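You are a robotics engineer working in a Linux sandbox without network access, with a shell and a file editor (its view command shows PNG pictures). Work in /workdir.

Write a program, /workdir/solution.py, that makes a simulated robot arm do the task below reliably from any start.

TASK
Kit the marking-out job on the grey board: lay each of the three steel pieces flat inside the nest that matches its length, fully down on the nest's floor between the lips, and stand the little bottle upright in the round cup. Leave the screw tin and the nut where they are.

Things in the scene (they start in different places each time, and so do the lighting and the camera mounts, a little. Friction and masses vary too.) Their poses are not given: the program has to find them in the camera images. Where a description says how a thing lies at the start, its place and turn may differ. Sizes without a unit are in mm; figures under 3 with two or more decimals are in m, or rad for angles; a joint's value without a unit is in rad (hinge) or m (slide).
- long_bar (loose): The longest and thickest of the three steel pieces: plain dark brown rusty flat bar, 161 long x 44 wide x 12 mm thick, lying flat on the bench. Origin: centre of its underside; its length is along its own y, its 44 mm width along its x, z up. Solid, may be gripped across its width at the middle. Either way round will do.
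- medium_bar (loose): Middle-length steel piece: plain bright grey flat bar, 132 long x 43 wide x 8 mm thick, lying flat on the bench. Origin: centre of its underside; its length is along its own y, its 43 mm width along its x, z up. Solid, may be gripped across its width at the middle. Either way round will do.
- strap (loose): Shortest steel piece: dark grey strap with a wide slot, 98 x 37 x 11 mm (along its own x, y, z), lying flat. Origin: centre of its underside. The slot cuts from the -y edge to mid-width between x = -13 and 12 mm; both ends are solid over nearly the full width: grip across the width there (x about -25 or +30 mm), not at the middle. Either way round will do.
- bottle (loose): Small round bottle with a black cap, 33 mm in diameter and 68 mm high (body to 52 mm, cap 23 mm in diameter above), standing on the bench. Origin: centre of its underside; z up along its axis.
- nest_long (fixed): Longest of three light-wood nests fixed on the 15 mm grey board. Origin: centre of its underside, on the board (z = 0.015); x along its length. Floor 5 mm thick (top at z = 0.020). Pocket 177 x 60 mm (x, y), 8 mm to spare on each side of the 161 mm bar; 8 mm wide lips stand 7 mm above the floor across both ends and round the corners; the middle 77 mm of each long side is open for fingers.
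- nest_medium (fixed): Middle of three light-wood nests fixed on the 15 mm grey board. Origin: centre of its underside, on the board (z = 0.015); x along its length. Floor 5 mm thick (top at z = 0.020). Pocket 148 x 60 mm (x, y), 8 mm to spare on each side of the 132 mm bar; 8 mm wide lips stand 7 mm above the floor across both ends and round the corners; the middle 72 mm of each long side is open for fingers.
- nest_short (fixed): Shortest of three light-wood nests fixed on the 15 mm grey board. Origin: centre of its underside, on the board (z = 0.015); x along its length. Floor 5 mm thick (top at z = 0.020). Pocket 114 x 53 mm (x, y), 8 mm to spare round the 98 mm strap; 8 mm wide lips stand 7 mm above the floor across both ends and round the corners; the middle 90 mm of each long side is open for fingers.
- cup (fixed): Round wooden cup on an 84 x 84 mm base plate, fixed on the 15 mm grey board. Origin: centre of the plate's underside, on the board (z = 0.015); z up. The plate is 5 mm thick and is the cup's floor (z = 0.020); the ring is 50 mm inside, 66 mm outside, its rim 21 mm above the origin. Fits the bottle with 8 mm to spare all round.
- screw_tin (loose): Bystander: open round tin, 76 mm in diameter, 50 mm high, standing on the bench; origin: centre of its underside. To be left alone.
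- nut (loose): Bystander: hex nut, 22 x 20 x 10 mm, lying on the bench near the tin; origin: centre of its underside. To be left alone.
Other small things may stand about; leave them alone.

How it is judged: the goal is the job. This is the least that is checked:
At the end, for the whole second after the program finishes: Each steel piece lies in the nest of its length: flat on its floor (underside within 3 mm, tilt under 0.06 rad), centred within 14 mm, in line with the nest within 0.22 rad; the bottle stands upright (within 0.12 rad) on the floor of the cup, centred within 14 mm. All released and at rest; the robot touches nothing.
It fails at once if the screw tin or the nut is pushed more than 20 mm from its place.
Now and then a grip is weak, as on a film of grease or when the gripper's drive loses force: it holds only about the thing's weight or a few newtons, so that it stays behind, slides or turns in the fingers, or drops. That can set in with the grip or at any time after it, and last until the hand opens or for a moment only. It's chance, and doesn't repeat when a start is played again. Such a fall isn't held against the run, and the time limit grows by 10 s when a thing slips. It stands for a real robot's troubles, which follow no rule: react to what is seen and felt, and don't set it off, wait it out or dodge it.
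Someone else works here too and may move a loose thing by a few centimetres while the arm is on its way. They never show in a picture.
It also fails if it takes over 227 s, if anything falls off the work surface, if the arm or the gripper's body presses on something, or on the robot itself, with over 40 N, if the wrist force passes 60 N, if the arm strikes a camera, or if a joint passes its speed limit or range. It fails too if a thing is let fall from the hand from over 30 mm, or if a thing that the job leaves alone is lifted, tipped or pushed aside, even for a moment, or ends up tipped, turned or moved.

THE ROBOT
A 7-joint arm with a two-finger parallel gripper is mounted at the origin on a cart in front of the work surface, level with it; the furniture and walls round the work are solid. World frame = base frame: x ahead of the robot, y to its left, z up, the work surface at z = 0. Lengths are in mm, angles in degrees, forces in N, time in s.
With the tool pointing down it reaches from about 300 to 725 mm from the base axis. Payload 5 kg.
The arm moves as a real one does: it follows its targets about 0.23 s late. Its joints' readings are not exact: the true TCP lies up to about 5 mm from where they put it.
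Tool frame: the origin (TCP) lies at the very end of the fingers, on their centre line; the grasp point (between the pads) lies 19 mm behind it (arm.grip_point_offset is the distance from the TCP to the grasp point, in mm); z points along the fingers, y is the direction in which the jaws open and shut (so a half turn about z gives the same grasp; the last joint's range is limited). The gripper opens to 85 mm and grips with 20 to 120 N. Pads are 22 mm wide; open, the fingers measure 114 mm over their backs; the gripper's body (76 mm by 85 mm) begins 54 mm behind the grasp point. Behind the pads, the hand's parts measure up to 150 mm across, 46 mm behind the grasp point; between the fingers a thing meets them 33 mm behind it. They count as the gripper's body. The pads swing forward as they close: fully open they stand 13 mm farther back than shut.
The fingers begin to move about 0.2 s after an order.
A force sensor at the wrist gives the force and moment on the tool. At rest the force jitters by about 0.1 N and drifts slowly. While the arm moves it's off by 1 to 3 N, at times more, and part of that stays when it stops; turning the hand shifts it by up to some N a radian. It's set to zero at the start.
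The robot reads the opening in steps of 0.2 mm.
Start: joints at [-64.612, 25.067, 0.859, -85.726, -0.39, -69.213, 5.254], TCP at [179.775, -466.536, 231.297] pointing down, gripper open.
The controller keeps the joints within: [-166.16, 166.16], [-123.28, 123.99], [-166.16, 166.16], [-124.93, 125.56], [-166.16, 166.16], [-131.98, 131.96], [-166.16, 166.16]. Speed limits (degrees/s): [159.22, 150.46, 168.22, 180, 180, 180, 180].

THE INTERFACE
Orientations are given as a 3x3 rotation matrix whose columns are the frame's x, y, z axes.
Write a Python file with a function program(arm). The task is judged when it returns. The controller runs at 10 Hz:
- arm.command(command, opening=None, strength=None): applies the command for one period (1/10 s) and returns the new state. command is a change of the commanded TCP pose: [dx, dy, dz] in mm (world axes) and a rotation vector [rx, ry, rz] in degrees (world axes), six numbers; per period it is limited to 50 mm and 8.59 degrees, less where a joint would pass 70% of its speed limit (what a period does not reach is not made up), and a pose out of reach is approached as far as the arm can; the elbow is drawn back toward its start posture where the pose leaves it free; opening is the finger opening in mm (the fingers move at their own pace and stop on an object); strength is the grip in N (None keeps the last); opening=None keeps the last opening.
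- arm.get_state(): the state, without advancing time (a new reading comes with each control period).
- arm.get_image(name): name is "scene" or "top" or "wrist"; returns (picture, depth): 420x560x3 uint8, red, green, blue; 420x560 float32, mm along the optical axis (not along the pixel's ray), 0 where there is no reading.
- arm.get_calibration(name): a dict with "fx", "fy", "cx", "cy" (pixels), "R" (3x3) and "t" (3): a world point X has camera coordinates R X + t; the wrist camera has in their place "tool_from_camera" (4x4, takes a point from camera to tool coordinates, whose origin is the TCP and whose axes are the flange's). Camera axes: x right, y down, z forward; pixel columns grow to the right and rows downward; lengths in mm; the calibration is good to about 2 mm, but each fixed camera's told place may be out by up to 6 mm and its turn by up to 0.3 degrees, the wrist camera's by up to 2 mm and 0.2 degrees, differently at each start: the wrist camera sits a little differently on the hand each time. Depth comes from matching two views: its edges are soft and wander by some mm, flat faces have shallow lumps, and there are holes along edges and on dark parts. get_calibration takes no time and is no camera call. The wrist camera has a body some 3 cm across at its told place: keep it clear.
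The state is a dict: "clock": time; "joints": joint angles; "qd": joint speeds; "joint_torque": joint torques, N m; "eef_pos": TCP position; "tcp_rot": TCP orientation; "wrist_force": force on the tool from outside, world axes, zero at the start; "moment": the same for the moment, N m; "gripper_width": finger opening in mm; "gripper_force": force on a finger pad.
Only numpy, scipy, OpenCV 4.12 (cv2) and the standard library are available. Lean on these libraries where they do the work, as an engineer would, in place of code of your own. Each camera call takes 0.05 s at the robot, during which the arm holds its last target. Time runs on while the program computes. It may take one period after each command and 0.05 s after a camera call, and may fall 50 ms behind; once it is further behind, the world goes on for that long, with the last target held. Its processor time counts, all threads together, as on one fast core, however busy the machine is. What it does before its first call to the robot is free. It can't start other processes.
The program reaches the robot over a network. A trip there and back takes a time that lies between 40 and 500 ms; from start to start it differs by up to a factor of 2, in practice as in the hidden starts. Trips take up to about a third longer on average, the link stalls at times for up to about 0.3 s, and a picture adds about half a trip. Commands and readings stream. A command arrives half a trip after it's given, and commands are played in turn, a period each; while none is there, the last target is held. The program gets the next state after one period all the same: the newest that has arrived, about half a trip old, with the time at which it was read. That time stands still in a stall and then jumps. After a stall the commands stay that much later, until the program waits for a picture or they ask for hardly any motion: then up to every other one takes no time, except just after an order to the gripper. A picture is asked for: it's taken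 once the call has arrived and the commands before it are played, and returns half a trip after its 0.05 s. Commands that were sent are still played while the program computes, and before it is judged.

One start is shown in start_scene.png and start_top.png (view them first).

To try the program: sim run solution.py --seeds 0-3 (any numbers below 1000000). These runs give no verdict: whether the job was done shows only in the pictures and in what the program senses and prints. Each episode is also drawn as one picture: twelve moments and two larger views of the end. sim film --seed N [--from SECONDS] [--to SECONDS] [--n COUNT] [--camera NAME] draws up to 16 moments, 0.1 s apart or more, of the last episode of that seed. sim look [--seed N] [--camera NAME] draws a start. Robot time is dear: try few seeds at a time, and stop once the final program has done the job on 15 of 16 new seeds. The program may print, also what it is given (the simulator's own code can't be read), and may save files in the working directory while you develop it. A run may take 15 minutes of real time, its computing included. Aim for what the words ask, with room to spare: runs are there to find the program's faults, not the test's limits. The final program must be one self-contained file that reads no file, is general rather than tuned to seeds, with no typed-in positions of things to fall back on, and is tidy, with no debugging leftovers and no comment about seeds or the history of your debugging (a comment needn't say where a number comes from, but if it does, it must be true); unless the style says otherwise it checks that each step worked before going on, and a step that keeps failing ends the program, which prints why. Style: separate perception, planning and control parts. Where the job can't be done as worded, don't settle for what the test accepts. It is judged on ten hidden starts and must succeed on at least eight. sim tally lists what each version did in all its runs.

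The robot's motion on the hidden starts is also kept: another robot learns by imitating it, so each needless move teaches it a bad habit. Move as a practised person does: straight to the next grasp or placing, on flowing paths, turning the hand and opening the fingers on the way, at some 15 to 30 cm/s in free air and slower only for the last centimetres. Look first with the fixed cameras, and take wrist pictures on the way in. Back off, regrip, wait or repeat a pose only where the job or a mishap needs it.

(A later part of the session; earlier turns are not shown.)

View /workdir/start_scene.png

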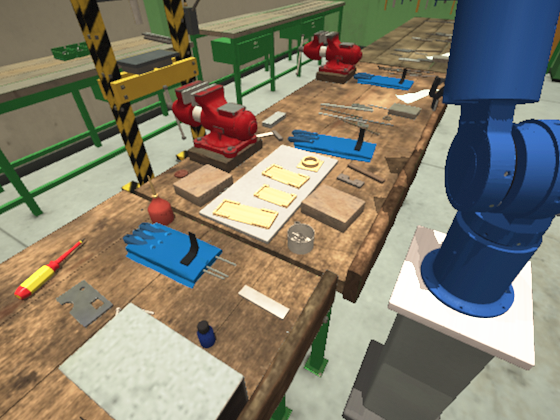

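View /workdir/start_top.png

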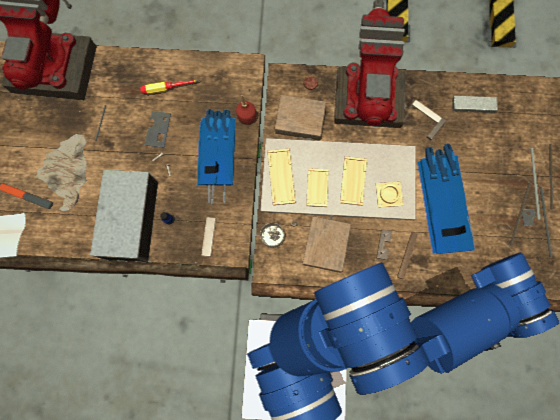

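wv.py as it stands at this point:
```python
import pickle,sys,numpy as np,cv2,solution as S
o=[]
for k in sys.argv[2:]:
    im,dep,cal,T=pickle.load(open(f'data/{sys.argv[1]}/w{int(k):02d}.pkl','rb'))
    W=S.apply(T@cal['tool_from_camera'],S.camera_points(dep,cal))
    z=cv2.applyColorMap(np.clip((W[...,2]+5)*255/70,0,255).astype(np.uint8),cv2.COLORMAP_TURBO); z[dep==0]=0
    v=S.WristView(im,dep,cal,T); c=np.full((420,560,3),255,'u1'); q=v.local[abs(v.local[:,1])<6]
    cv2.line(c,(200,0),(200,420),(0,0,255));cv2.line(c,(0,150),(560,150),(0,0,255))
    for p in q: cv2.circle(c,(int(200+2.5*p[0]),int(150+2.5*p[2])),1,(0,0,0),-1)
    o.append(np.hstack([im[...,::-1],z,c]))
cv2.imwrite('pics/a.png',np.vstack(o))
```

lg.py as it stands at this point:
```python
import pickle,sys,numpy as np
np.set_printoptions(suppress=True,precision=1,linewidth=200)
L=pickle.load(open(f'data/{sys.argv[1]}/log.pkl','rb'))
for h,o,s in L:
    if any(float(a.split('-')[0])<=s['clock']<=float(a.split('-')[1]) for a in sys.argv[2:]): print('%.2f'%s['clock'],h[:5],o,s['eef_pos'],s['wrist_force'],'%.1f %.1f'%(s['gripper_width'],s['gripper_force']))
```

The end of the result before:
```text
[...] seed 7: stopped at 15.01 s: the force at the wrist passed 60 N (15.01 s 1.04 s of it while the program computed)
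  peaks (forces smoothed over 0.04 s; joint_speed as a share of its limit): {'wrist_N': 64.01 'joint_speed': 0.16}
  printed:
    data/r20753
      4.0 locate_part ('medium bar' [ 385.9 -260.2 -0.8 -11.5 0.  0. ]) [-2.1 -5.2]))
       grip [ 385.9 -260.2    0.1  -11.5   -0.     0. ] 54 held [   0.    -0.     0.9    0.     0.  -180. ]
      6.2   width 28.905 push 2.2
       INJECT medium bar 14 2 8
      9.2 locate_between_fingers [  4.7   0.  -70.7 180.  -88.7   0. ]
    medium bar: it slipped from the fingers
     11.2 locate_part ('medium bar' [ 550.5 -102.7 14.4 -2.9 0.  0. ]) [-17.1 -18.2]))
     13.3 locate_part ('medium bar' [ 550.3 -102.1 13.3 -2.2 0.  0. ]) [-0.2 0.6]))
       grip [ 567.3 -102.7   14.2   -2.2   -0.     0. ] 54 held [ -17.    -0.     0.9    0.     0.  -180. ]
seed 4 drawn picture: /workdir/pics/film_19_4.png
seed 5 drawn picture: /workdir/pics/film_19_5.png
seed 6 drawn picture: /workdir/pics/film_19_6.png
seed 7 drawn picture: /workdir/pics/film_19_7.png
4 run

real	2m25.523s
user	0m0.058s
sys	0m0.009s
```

```bash
cd /workdir; ls data/r60252 data/r49589 data/r662 data/r20753 | tr '\n' ' '; python3 wv.py r49589 14 15; cp pics/a.png pics/b.png; python3 wv.py r662 3 4; cp pics/a.png pics/c.png; python3 wv.py r20753 4; cp pics/a.png pics/d.png; python3 wv.py r60252 $(ls data/r60252 | tail -1 | tr -dc 0-9); python3 -c "
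import cv2,numpy as np
cv2.imwrite('pics/a.png',np.vstack([cv2.imread(f'pics/{k}.png')[:,:1120] for k in 'bcda']))"; python3 lg.py r60252 11-12.4 30.2-31.3
```

View /workdir/pics/a.png

View /workdir/pics/film_19_4.png

View /workdir/pics/film_19_7.png

```text
data/r20753: f01.pkl f02.pkl log.pkl w01.pkl w02.pkl w03.pkl w04.pkl  data/r49589: f01.pkl f02.pkl f03.pkl f04.pkl log.pkl w01.pkl w02.pkl w03.pkl w04.pkl w05.pkl w06.pkl w07.pkl w08.pkl w09.pkl w10.pkl w11.pkl w12.pkl w13.pkl w14.pkl w15.pkl w16.pkl w17.pkl w18.pkl  data/r60252: f01.pkl f02.pkl log.pkl w01.pkl w02.pkl w03.pkl w04.pkl w05.pkl w06.pkl w07.pkl w08.pkl w09.pkl w10.pkl w11.pkl w12.pkl w13.pkl w14.pkl w15.pkl w16.pkl w17.pkl w18.pkl w19.pkl  data/r662: f01.pkl f02.pkl f03.pkl f04.pkl log.pkl w01.pkl w02.pkl w03.pkl w04.pkl w05.pkl w06.pkl w07.pkl w08.pkl w09.pkl 11.04 [ 396.5 -215.6   -2.1  -12.6    0. ] 0 [ 397.3 -216.4    2.9] [ 0.3  0.1 -0. ] 59.0 0.0
11.13 [ 396.5 -215.6   -1.5  -12.6    0. ] 0 [ 397.6 -216.4    1. ] [0.5 0.1 0.2] 59.0 0.0
11.24 [ 396.5 -215.6   -0.9  -12.6    0. ] 0 [ 397.8 -216.4   -0.2] [ 0.2 -0.1  0. ] 59.0 0.0
11.33 [ 396.5 -215.6   -0.3  -12.6    0. ] 0 [ 397.8 -216.3   -0.7] [ 0.5 -0.2  0. ] 59.0 0.0
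11.44 [ 396.5 -215.6   -0.3  -12.6    0. ] 0 [ 397.8 -216.1   -1. ] [0.3 0.1 0.2] 59.0 0.0
11.54 [ 396.5 -215.6   -0.3  -12.6    0. ] 0 [ 397.7 -215.9   -1.2] [ 0.2  0.1 -0.1] 48.4 0.0
11.64 [ 396.5 -215.6   -0.3  -12.6    0. ] 0 [ 397.7 -215.8   -1.2] [-3.5  1.4 27.1] 34.0 27.3
11.74 [ 396.5 -215.6    1.7  -12.6    0. ] 35.03 [ 397.8 -215.9   -1.2] [-1.9  0.5 22.7] 34.0 26.5
11.84 [ 396.5 -215.6    7.7  -12.6    0. ] 35.03 [ 397.8 -215.8   -1.2] [-1.7  0.3 22.7] 34.0 26.5
11.94 [ 396.5 -215.6   17.8  -12.6    0. ] 35.03 [ 397.8 -215.8   -1.2] [-2.4 -3.8 23.4] 34.0 26.7
12.04 [ 396.5 -215.6   32.   -12.6    0. ] 35.03 [ 397.8 -215.8   -1.2] [-2.2 -3.2 23.1] 34.0 26.7
12.14 [ 396.5 -215.7   48.1  -12.6    0. ] 35.03 [ 397.8 -215.6   -1.2] [-2.  -5.7 25.5] 34.0 27.0
12.24 [ 399.  -217.    63.   -12.4    0. ] 35.03 [ 397.5 -214.9   -1.3] [ 1.5  0.2 -0.7] 35.1 0.1
12.34 [ 406.4 -220.9   75.5  -11.7    0. ] 35.03 [ 393.8 -213.3    2. ] [ 0.7 -0.1 -0.6] 35.1 0.2
30.27 [ 364.5 -336.9   -0.9   -0.6    0. ] 0 [ 365.4 -336.9   -1.6] [0.6 0.2 0. ] 53.9 0.0
30.38 [ 364.5 -336.9   -0.9   -0.6    0. ] 0 [ 365.5 -336.6   -1.9] [ 0.7  0.2 -0. ] 53.9 0.0
30.48 [ 364.5 -336.9   -0.9   -0.6    0. ] 0 [ 365.8 -336.    -2.2] [ 0.7  0.1 -0.6] 43.3 0.0
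30.57 [ 364.5 -336.9   -0.9   -0.6    0. ] 0 [ 366.3 -335.9   -2. ] [ -0.4 -12.1  33.8] 29.9 21.1
30.68 [ 364.5 -336.9    1.1   -0.6    0. ] 0 [ 366.2 -336.3   -1.9] [11.  -6.4 29.4] 29.3 35.3
30.77 [ 364.5 -336.9    7.2   -0.6    0. ] 0 [ 365.8 -336.2   -1.9] [-0.8  2.2 30.3] 29.3 39.3
30.88 [ 365.9 -336.    17.2   -0.7    0. ] 0 [ 365.7 -336.    -1.9] [ 1.5 -0.6 14. ] 29.9 9.1
30.98 [ 370.4 -332.9   31.    -0.8    0. ] 0 [ 365.6 -336.    -1.9] [ 0.7 -0.8  9.7] 29.9 5.7
31.07 [ 378.6 -327.4   46.5   -0.9    0. ] 0 [ 365.5 -335.8   -1.9] [ 0.8 -1.   7.1] 29.9 4.3
31.18 [ 390.6 -319.1   60.5   -1.2    0. ] 0 [ 365.1 -335.5   -1.9] [ 1.  -1.3  3.5] 29.9 2.1
31.27 [ 405.8 -308.8   71.2   -1.5    0. ] 0 [ 362.4 -332.8    0.2] [ 0.2 -0.6 -1.1] 29.9 1.8
```

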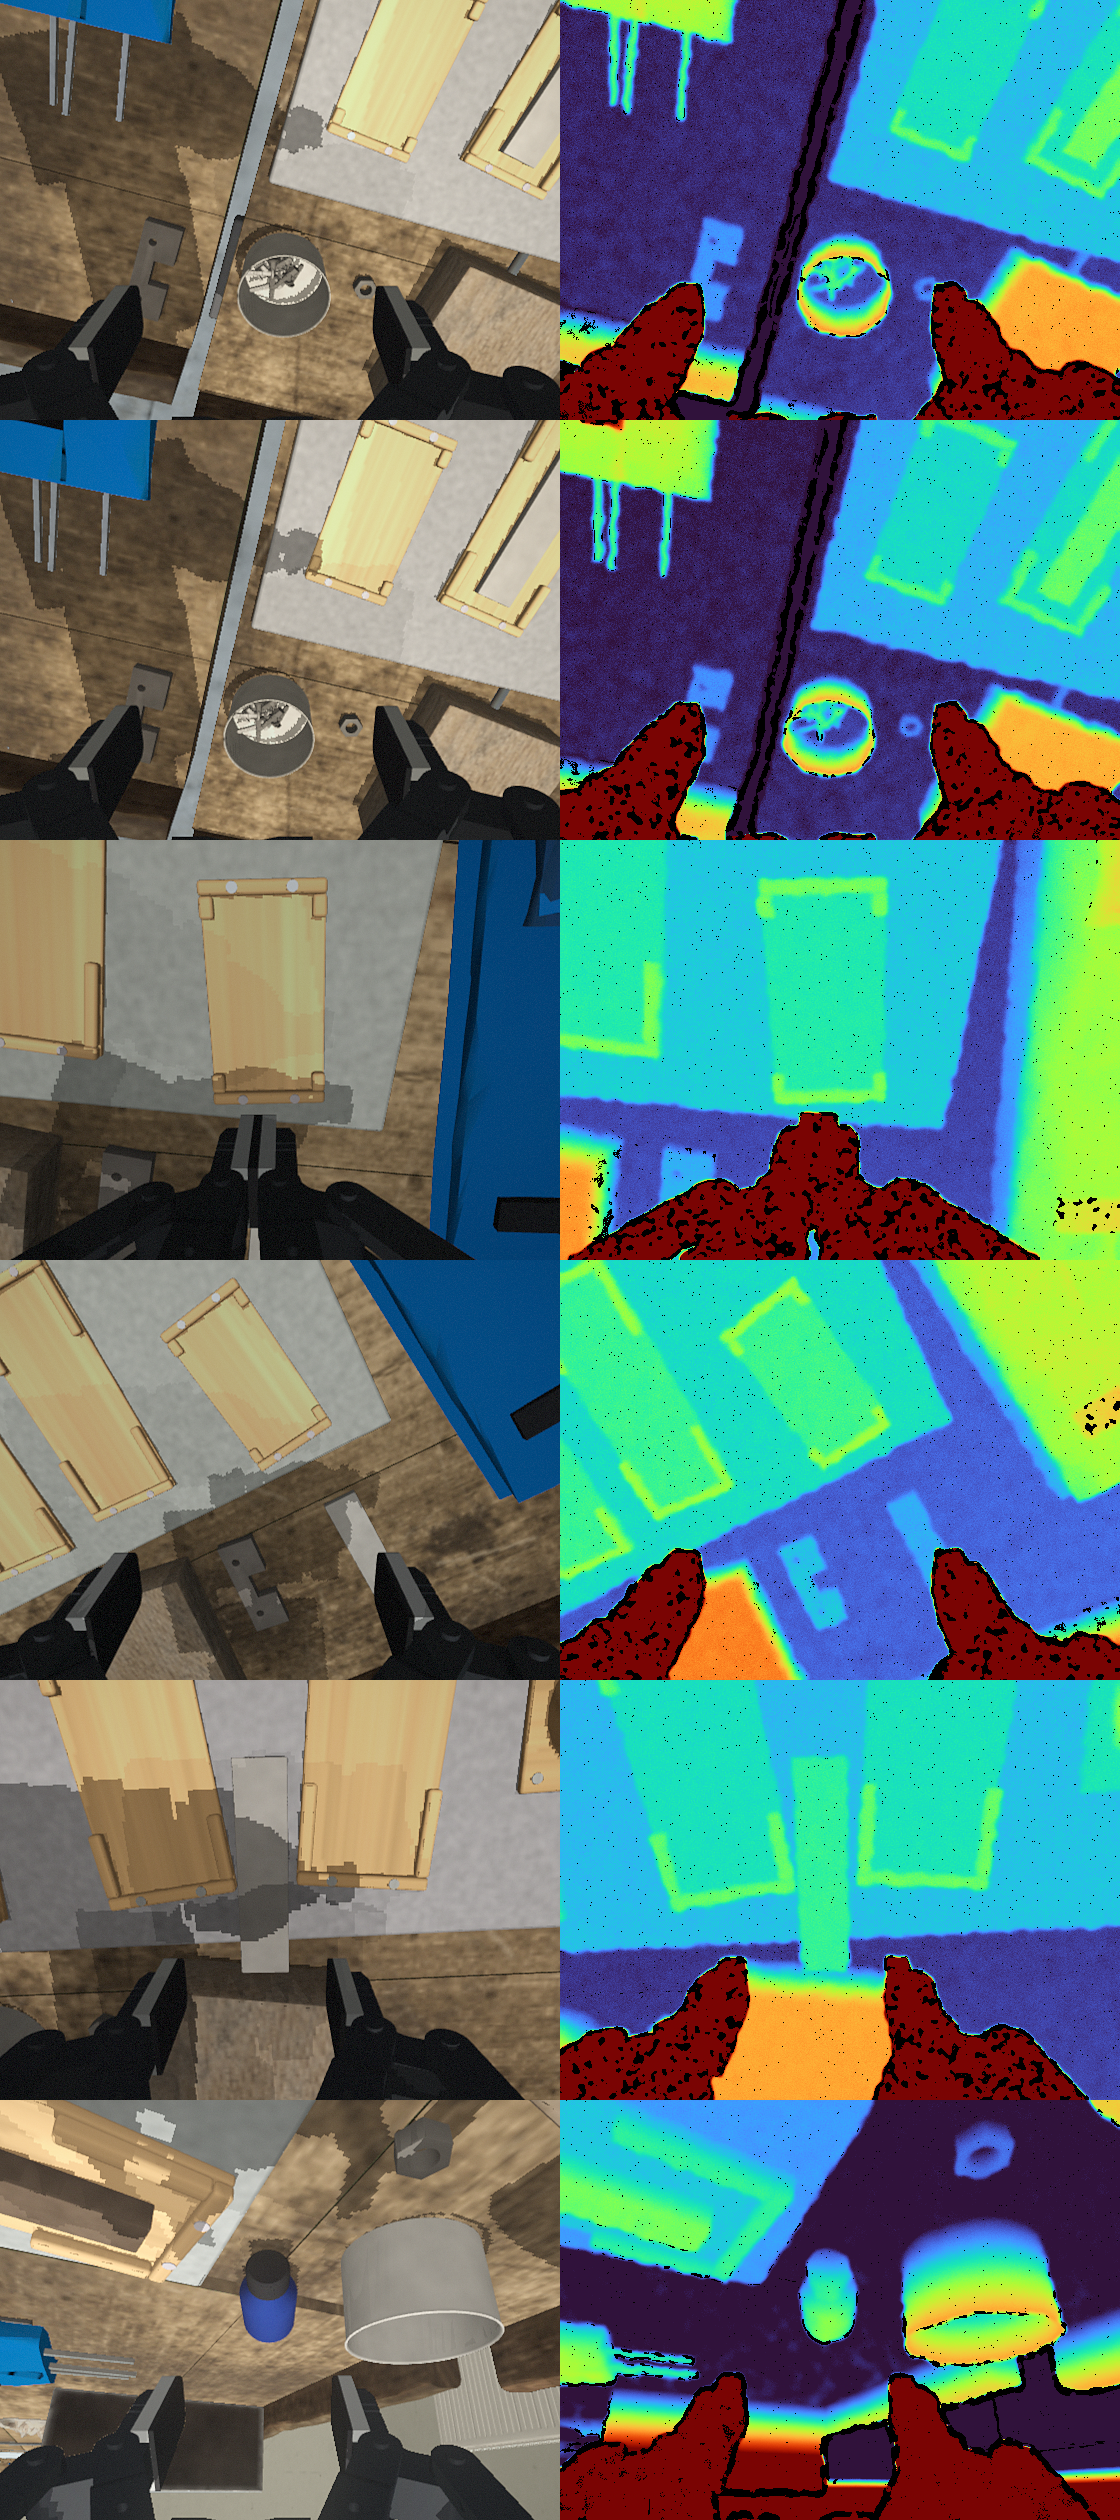

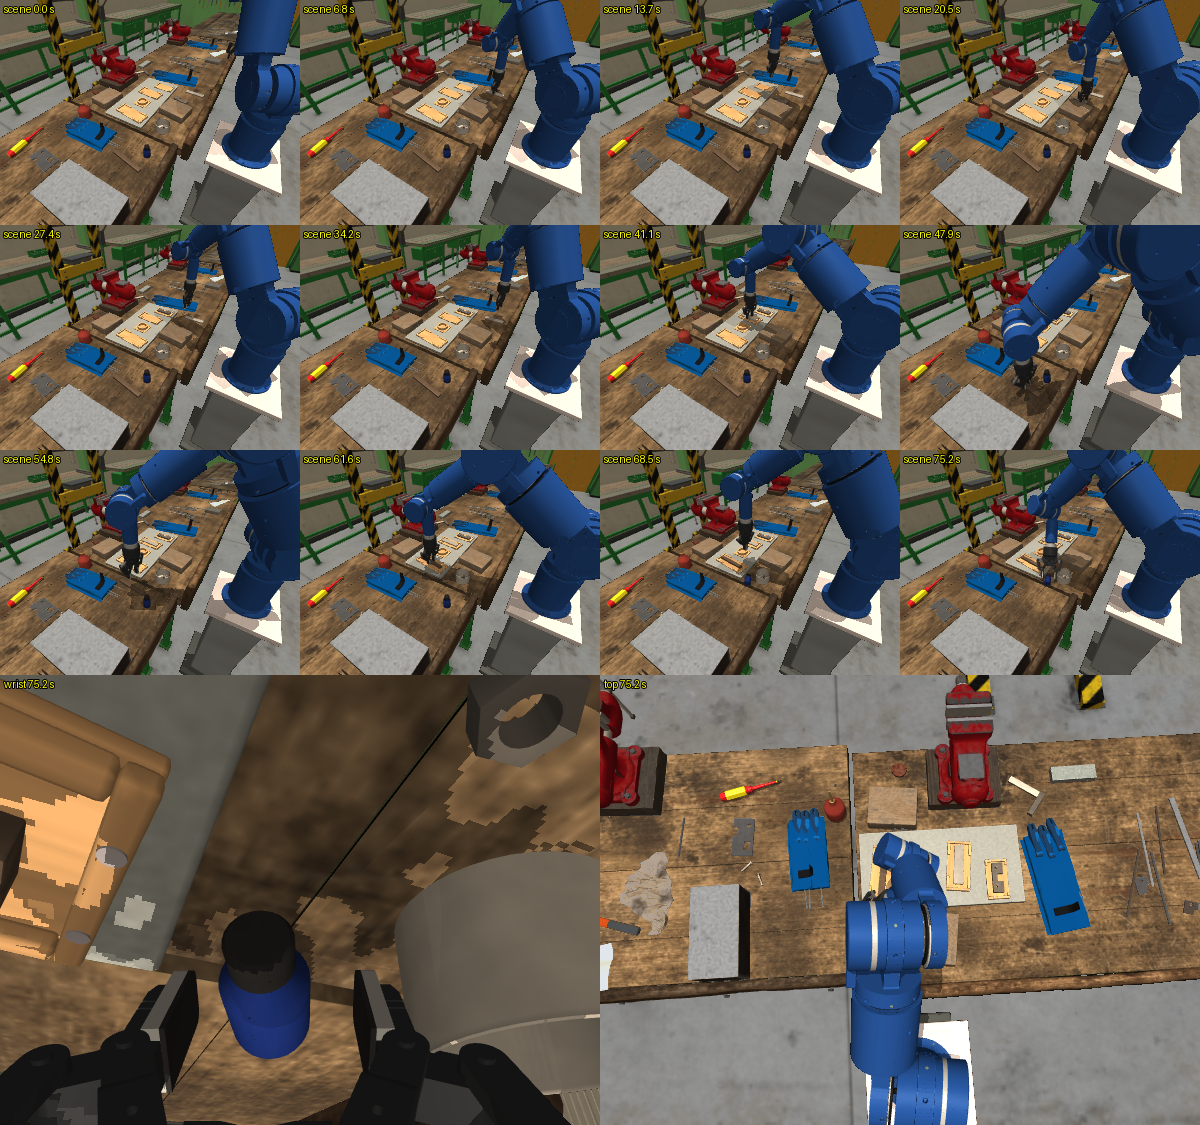

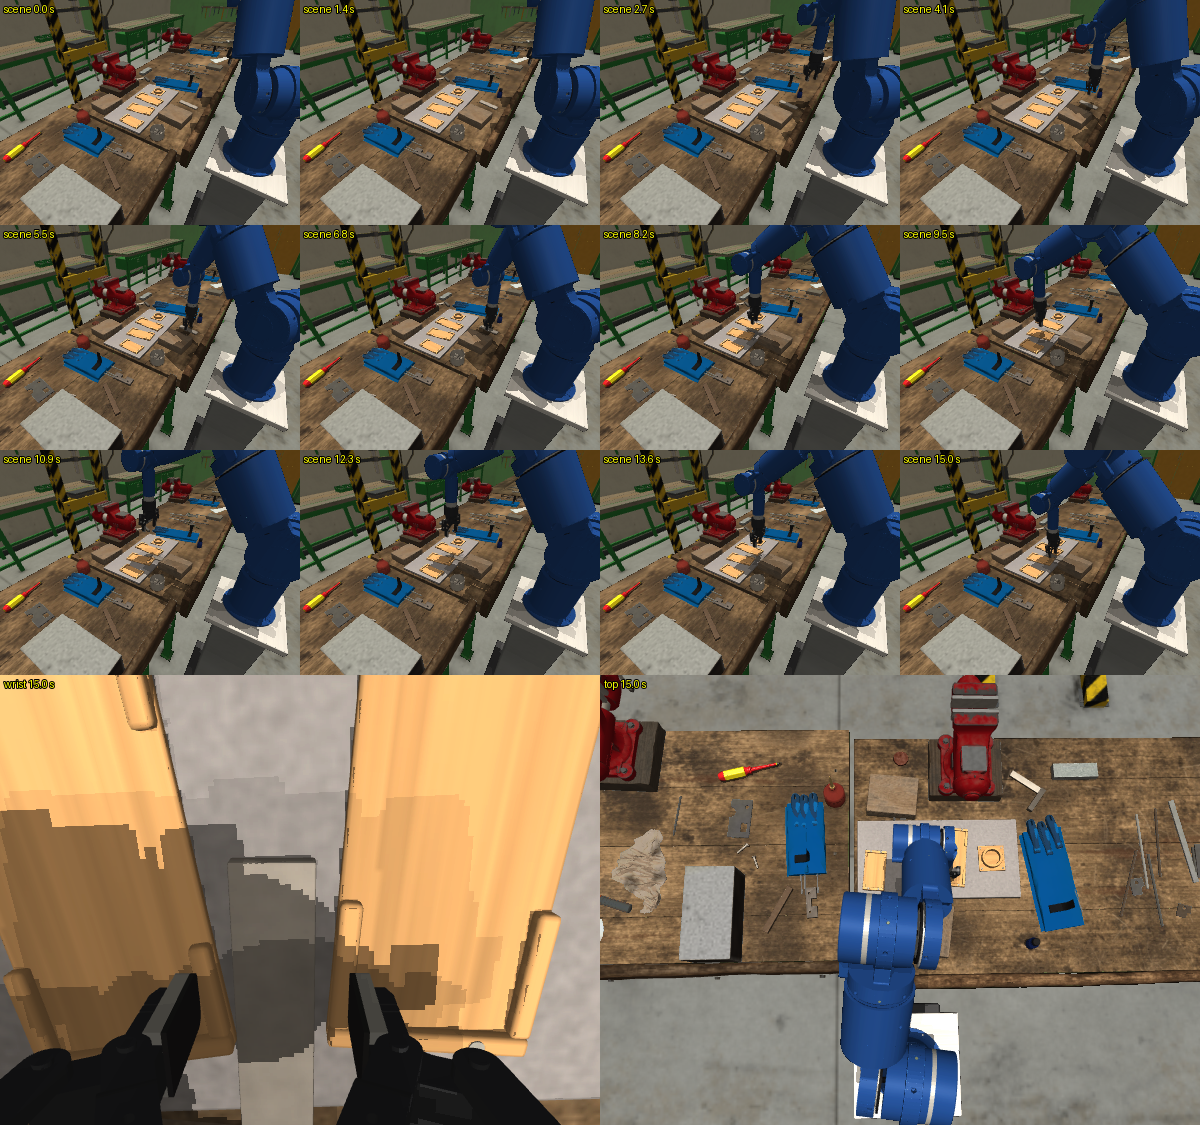

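```bash
cd /workdir; python3 lg.py r60252 5.6-7 35.4-36.6; echo; python3 lg.py r49589 42.1-43.2 23.3-24.5
```

```text
5.67 [ 368.8 -350.8   -1.8   -3.6    0. ] 0 [ 368.7 -351.2    1. ] [ 0.8 -0.3  0.1] 53.9 0.0
5.78 [ 368.8 -350.8   -1.2   -3.6    0. ] 0 [ 368.9 -351.3   -0.4] [ 0.5 -0.2  0.3] 53.9 0.0
5.87 [ 368.8 -350.8   -0.6   -3.6    0. ] 0 [ 369.  -351.3   -1. ] [ 0.8 -0.2 -0.3] 53.9 0.0
5.97 [ 368.8 -350.8   -0.6   -3.6    0. ] 0 [ 369.  -351.4   -1.2] [ 0.7 -0.2 -0.2] 53.9 0.0
6.08 [ 368.8 -350.8   -0.6   -3.6    0. ] 0 [ 369.  -351.3   -1.4] [ 0.7 -0.1 -0.2] 49.4 0.0
6.17 [ 368.8 -350.8   -0.6   -3.6    0. ] 0 [ 369.2 -351.4   -1.3] [ 0.7  0.  -0.3] 34.4 0.0
6.28 [ 368.8 -350.8   -0.6   -3.6    0. ] 0 [ 369.5 -351.7   -1. ] [ 0.9 -0.2 -2. ] 29.1 26.8
6.38 [ 368.8 -350.8    1.4   -3.6    0. ] 0 [ 369.8 -351.8   -0.6] [ 0.5 -0.2 -2.3] 29.1 26.8
6.47 [ 368.8 -350.8    7.6   -3.6    0. ] 0 [ 370.1 -352.    -0.2] [ 0.4 -0.4 -2.3] 29.1 26.4
6.58 [ 370.2 -349.8   17.7   -3.6    0. ] 0 [ 370.4 -352.3    0.1] [ 0.8 -0.  -2.4] 29.1 26.2
6.67 [ 374.8 -346.3   31.6   -3.7    0. ] 0 [ 370.2 -352.2    0.2] [ 0.7 -0.4 -2. ] 29.1 26.1
6.78 [ 382.9 -340.2   47.1   -3.7    0. ] 0 [ 369.3 -351.5   -0.1] [ 0.7 -0.1 -2.4] 29.1 26.0
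6.88 [ 394.9 -331.2   61.    -3.9    0. ] 0 [ 368.4 -350.8    0.3] [ 1.1 -0.2 -2.6] 29.1 25.7
6.97 [ 409.9 -319.9   71.6   -4.     0. ] 0 [ 366.7 -349.2    1.3] [ 1.1 -0.6 -2.8] 29.1 24.9
35.49 [ 363.6 -332.6   -2.1   -0.4    0. ] 0 [ 363.5 -333.1    0.1] [ 0.6  0.2 -0.2] 53.9 0.0
35.59 [ 363.6 -332.6   -1.5   -0.4    0. ] 0 [ 363.8 -333.1   -0.9] [ 0.6 -0.3 -0.3] 53.9 0.0
35.69 [ 363.6 -332.6   -0.9   -0.4    0. ] 0 [ 364.1 -332.9   -1.4] [ 0.5 -0.4 -0.1] 53.9 0.0
35.79 [ 363.6 -332.6   -0.9   -0.4    0. ] 0 [ 364.3 -332.7   -1.7] [ 0.7 -0.  -0.2] 53.9 0.0
35.89 [ 363.6 -332.6   -0.9   -0.4    0. ] 0 [ 364.2 -332.4   -1.9] [ 0.7 -0.2 -0.1] 42.0 0.0
35.99 [ 363.6 -332.6   -0.9   -0.4    0. ] 0 [ 364.4 -332.2   -1.8] [-2.6  3.4 16.8] 29.3 27.1
36.09 [ 363.6 -332.6    1.1   -0.4    0. ] 0 [ 364.5 -332.2   -1.8] [-5.1  0.7 22.4] 29.3 29.0
36.19 [ 363.6 -332.6    7.2   -0.4    0. ] 0 [ 364.4 -332.2   -1.8] [-5.4 -0.1 22.2] 29.3 28.9
36.29 [ 365.  -331.7   17.1   -0.5    0. ] 0 [ 364.5 -332.2   -1.8] [-6.5 -1.3 21.8] 29.3 28.8
36.39 [ 369.5 -328.7   30.9   -0.6    0. ] 0 [ 364.4 -332.2   -1.8] [-7.6 -2.3 21.3] 29.3 28.7
36.48 [ 377.6 -323.3   46.3   -0.8    0. ] 0 [ 364.5 -332.1   -1.8] [-8.2 -3.2 21.2] 29.3 29.7
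36.59 [ 389.7 -315.3   60.3   -1.     0. ] 0 [ 364.5 -331.8   -1.8] [ 0.5 -5.5  2.1] 29.1 26.8

23.32 [ 390.7 -242.8    0.1  -18.5   -0. ] 42.5 [ 390.3 -243.4    5.3] [-0.4 -0.2 -0.5] 42.4 0.0
23.43 [ 390.7 -242.8    0.1  -18.5    0. ] 0 [ 390.6 -243.4    3.1] [-0.  -0.5 -0.1] 42.4 0.0
23.53 [ 390.7 -242.8    0.7  -18.5    0. ] 0 [ 390.9 -243.4    1.9] [-0.1 -0.2 -0.2] 42.4 0.0
23.63 [ 390.7 -242.8    1.3  -18.5    0. ] 0 [ 391.  -243.4    1.4] [-0.5 -0.5 -0.1] 42.4 0.0
23.73 [ 390.7 -242.8    1.9  -18.5    0. ] 0 [ 391.  -243.3    1.1] [-0.4 -0.7 -0.1] 42.4 0.0
23.83 [ 390.7 -242.8    1.9  -18.5    0. ] 0 [ 390.9 -243.3    1. ] [-0.  -0.3 -0.1] 30.5 0.0
23.93 [ 390.7 -242.8    1.9  -18.5    0. ] 0 [ 391.  -243.2    1. ] [-2.2 -2.3 18.9] 19.3 26.9
24.02 [ 390.7 -242.8    3.8  -18.5    0. ] 0 [ 391.  -243.2    1. ] [-1.4 -1.3 17.5] 19.3 26.8
24.13 [ 390.7 -242.8    9.8  -18.5    0. ] 0 [ 391.  -243.2    1.1] [-1.8 -1.1 17.4] 19.3 26.8
24.23 [ 392.2 -243.2   19.6  -18.4    0. ] 0 [ 391.  -243.2    1. ] [-1.5 -1.2 17.4] 19.3 26.8
24.33 [ 397.4 -244.5   33.1  -18.1    0. ] 0 [ 391.  -243.2    1. ] [-1.4 -1.1 17.7] 19.3 26.8
24.43 [ 406.7 -246.8   48.3  -17.5    0. ] 0 [ 390.7 -242.9    1.1] [ 0.3 -0.1 -3.5] 19.3 24.5
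42.12 [371.4 227.   -2.3  -4.7   0. ] 0 [371.3 227.    0.2] [-0.3 -0.9  0. ] 59.0 0.0
42.23 [371.4 227.   -1.7  -4.7   0. ] 0 [371.2 227.3  -1. ] [-0.5 -0.6  0.1] 59.0 0.0
42.33 [371.4 227.   -1.1  -4.7   0. ] 0 [370.9 227.4  -1.6] [-0.5 -0.6  0.2] 59.0 0.0
42.42 [371.4 227.   -0.5  -4.7   0. ] 0 [370.5 227.5  -2. ] [-0.3 -0.7  0.1] 59.0 0.0
42.52 [371.4 227.   -0.5  -4.7   0. ] 0 [370.2 227.3  -2.2] [-0.8 -0.6 -0.2] 48.4 0.0
42.62 [371.4 227.   -0.5  -4.7   0. ] 0 [370.5 226.3  -1.9] [-0.5 -5.   5.9] 34.6 5.7
42.73 [371.4 227.   -0.5  -4.7   0. ] 0 [370.6 225.6  -1.7] [-0.3 -0.4 -1.8] 34.0 25.0
42.83 [371.4 227.    1.6  -4.7   0. ] 35.03 [370.3 225.8  -1.6] [-0.5 -0.6 -1.9] 34.0 25.0
42.92 [371.4 227.    7.8  -4.7   0. ] 35.03 [370.4 226.   -1.4] [-0.4 -0.8 -2.2] 34.0 25.0
43.02 [371.4 227.   18.3  -4.7   0. ] 35.03 [371.7 226.8  -0.9] [-0.1 -0.2 -2.4] 34.0 25.0
43.12 [371.4 227.   32.9  -4.7   0. ] 35.03 [371.3 226.5  -0.5] [-0.7 -0.7 -2.4] 34.0 25.0
```

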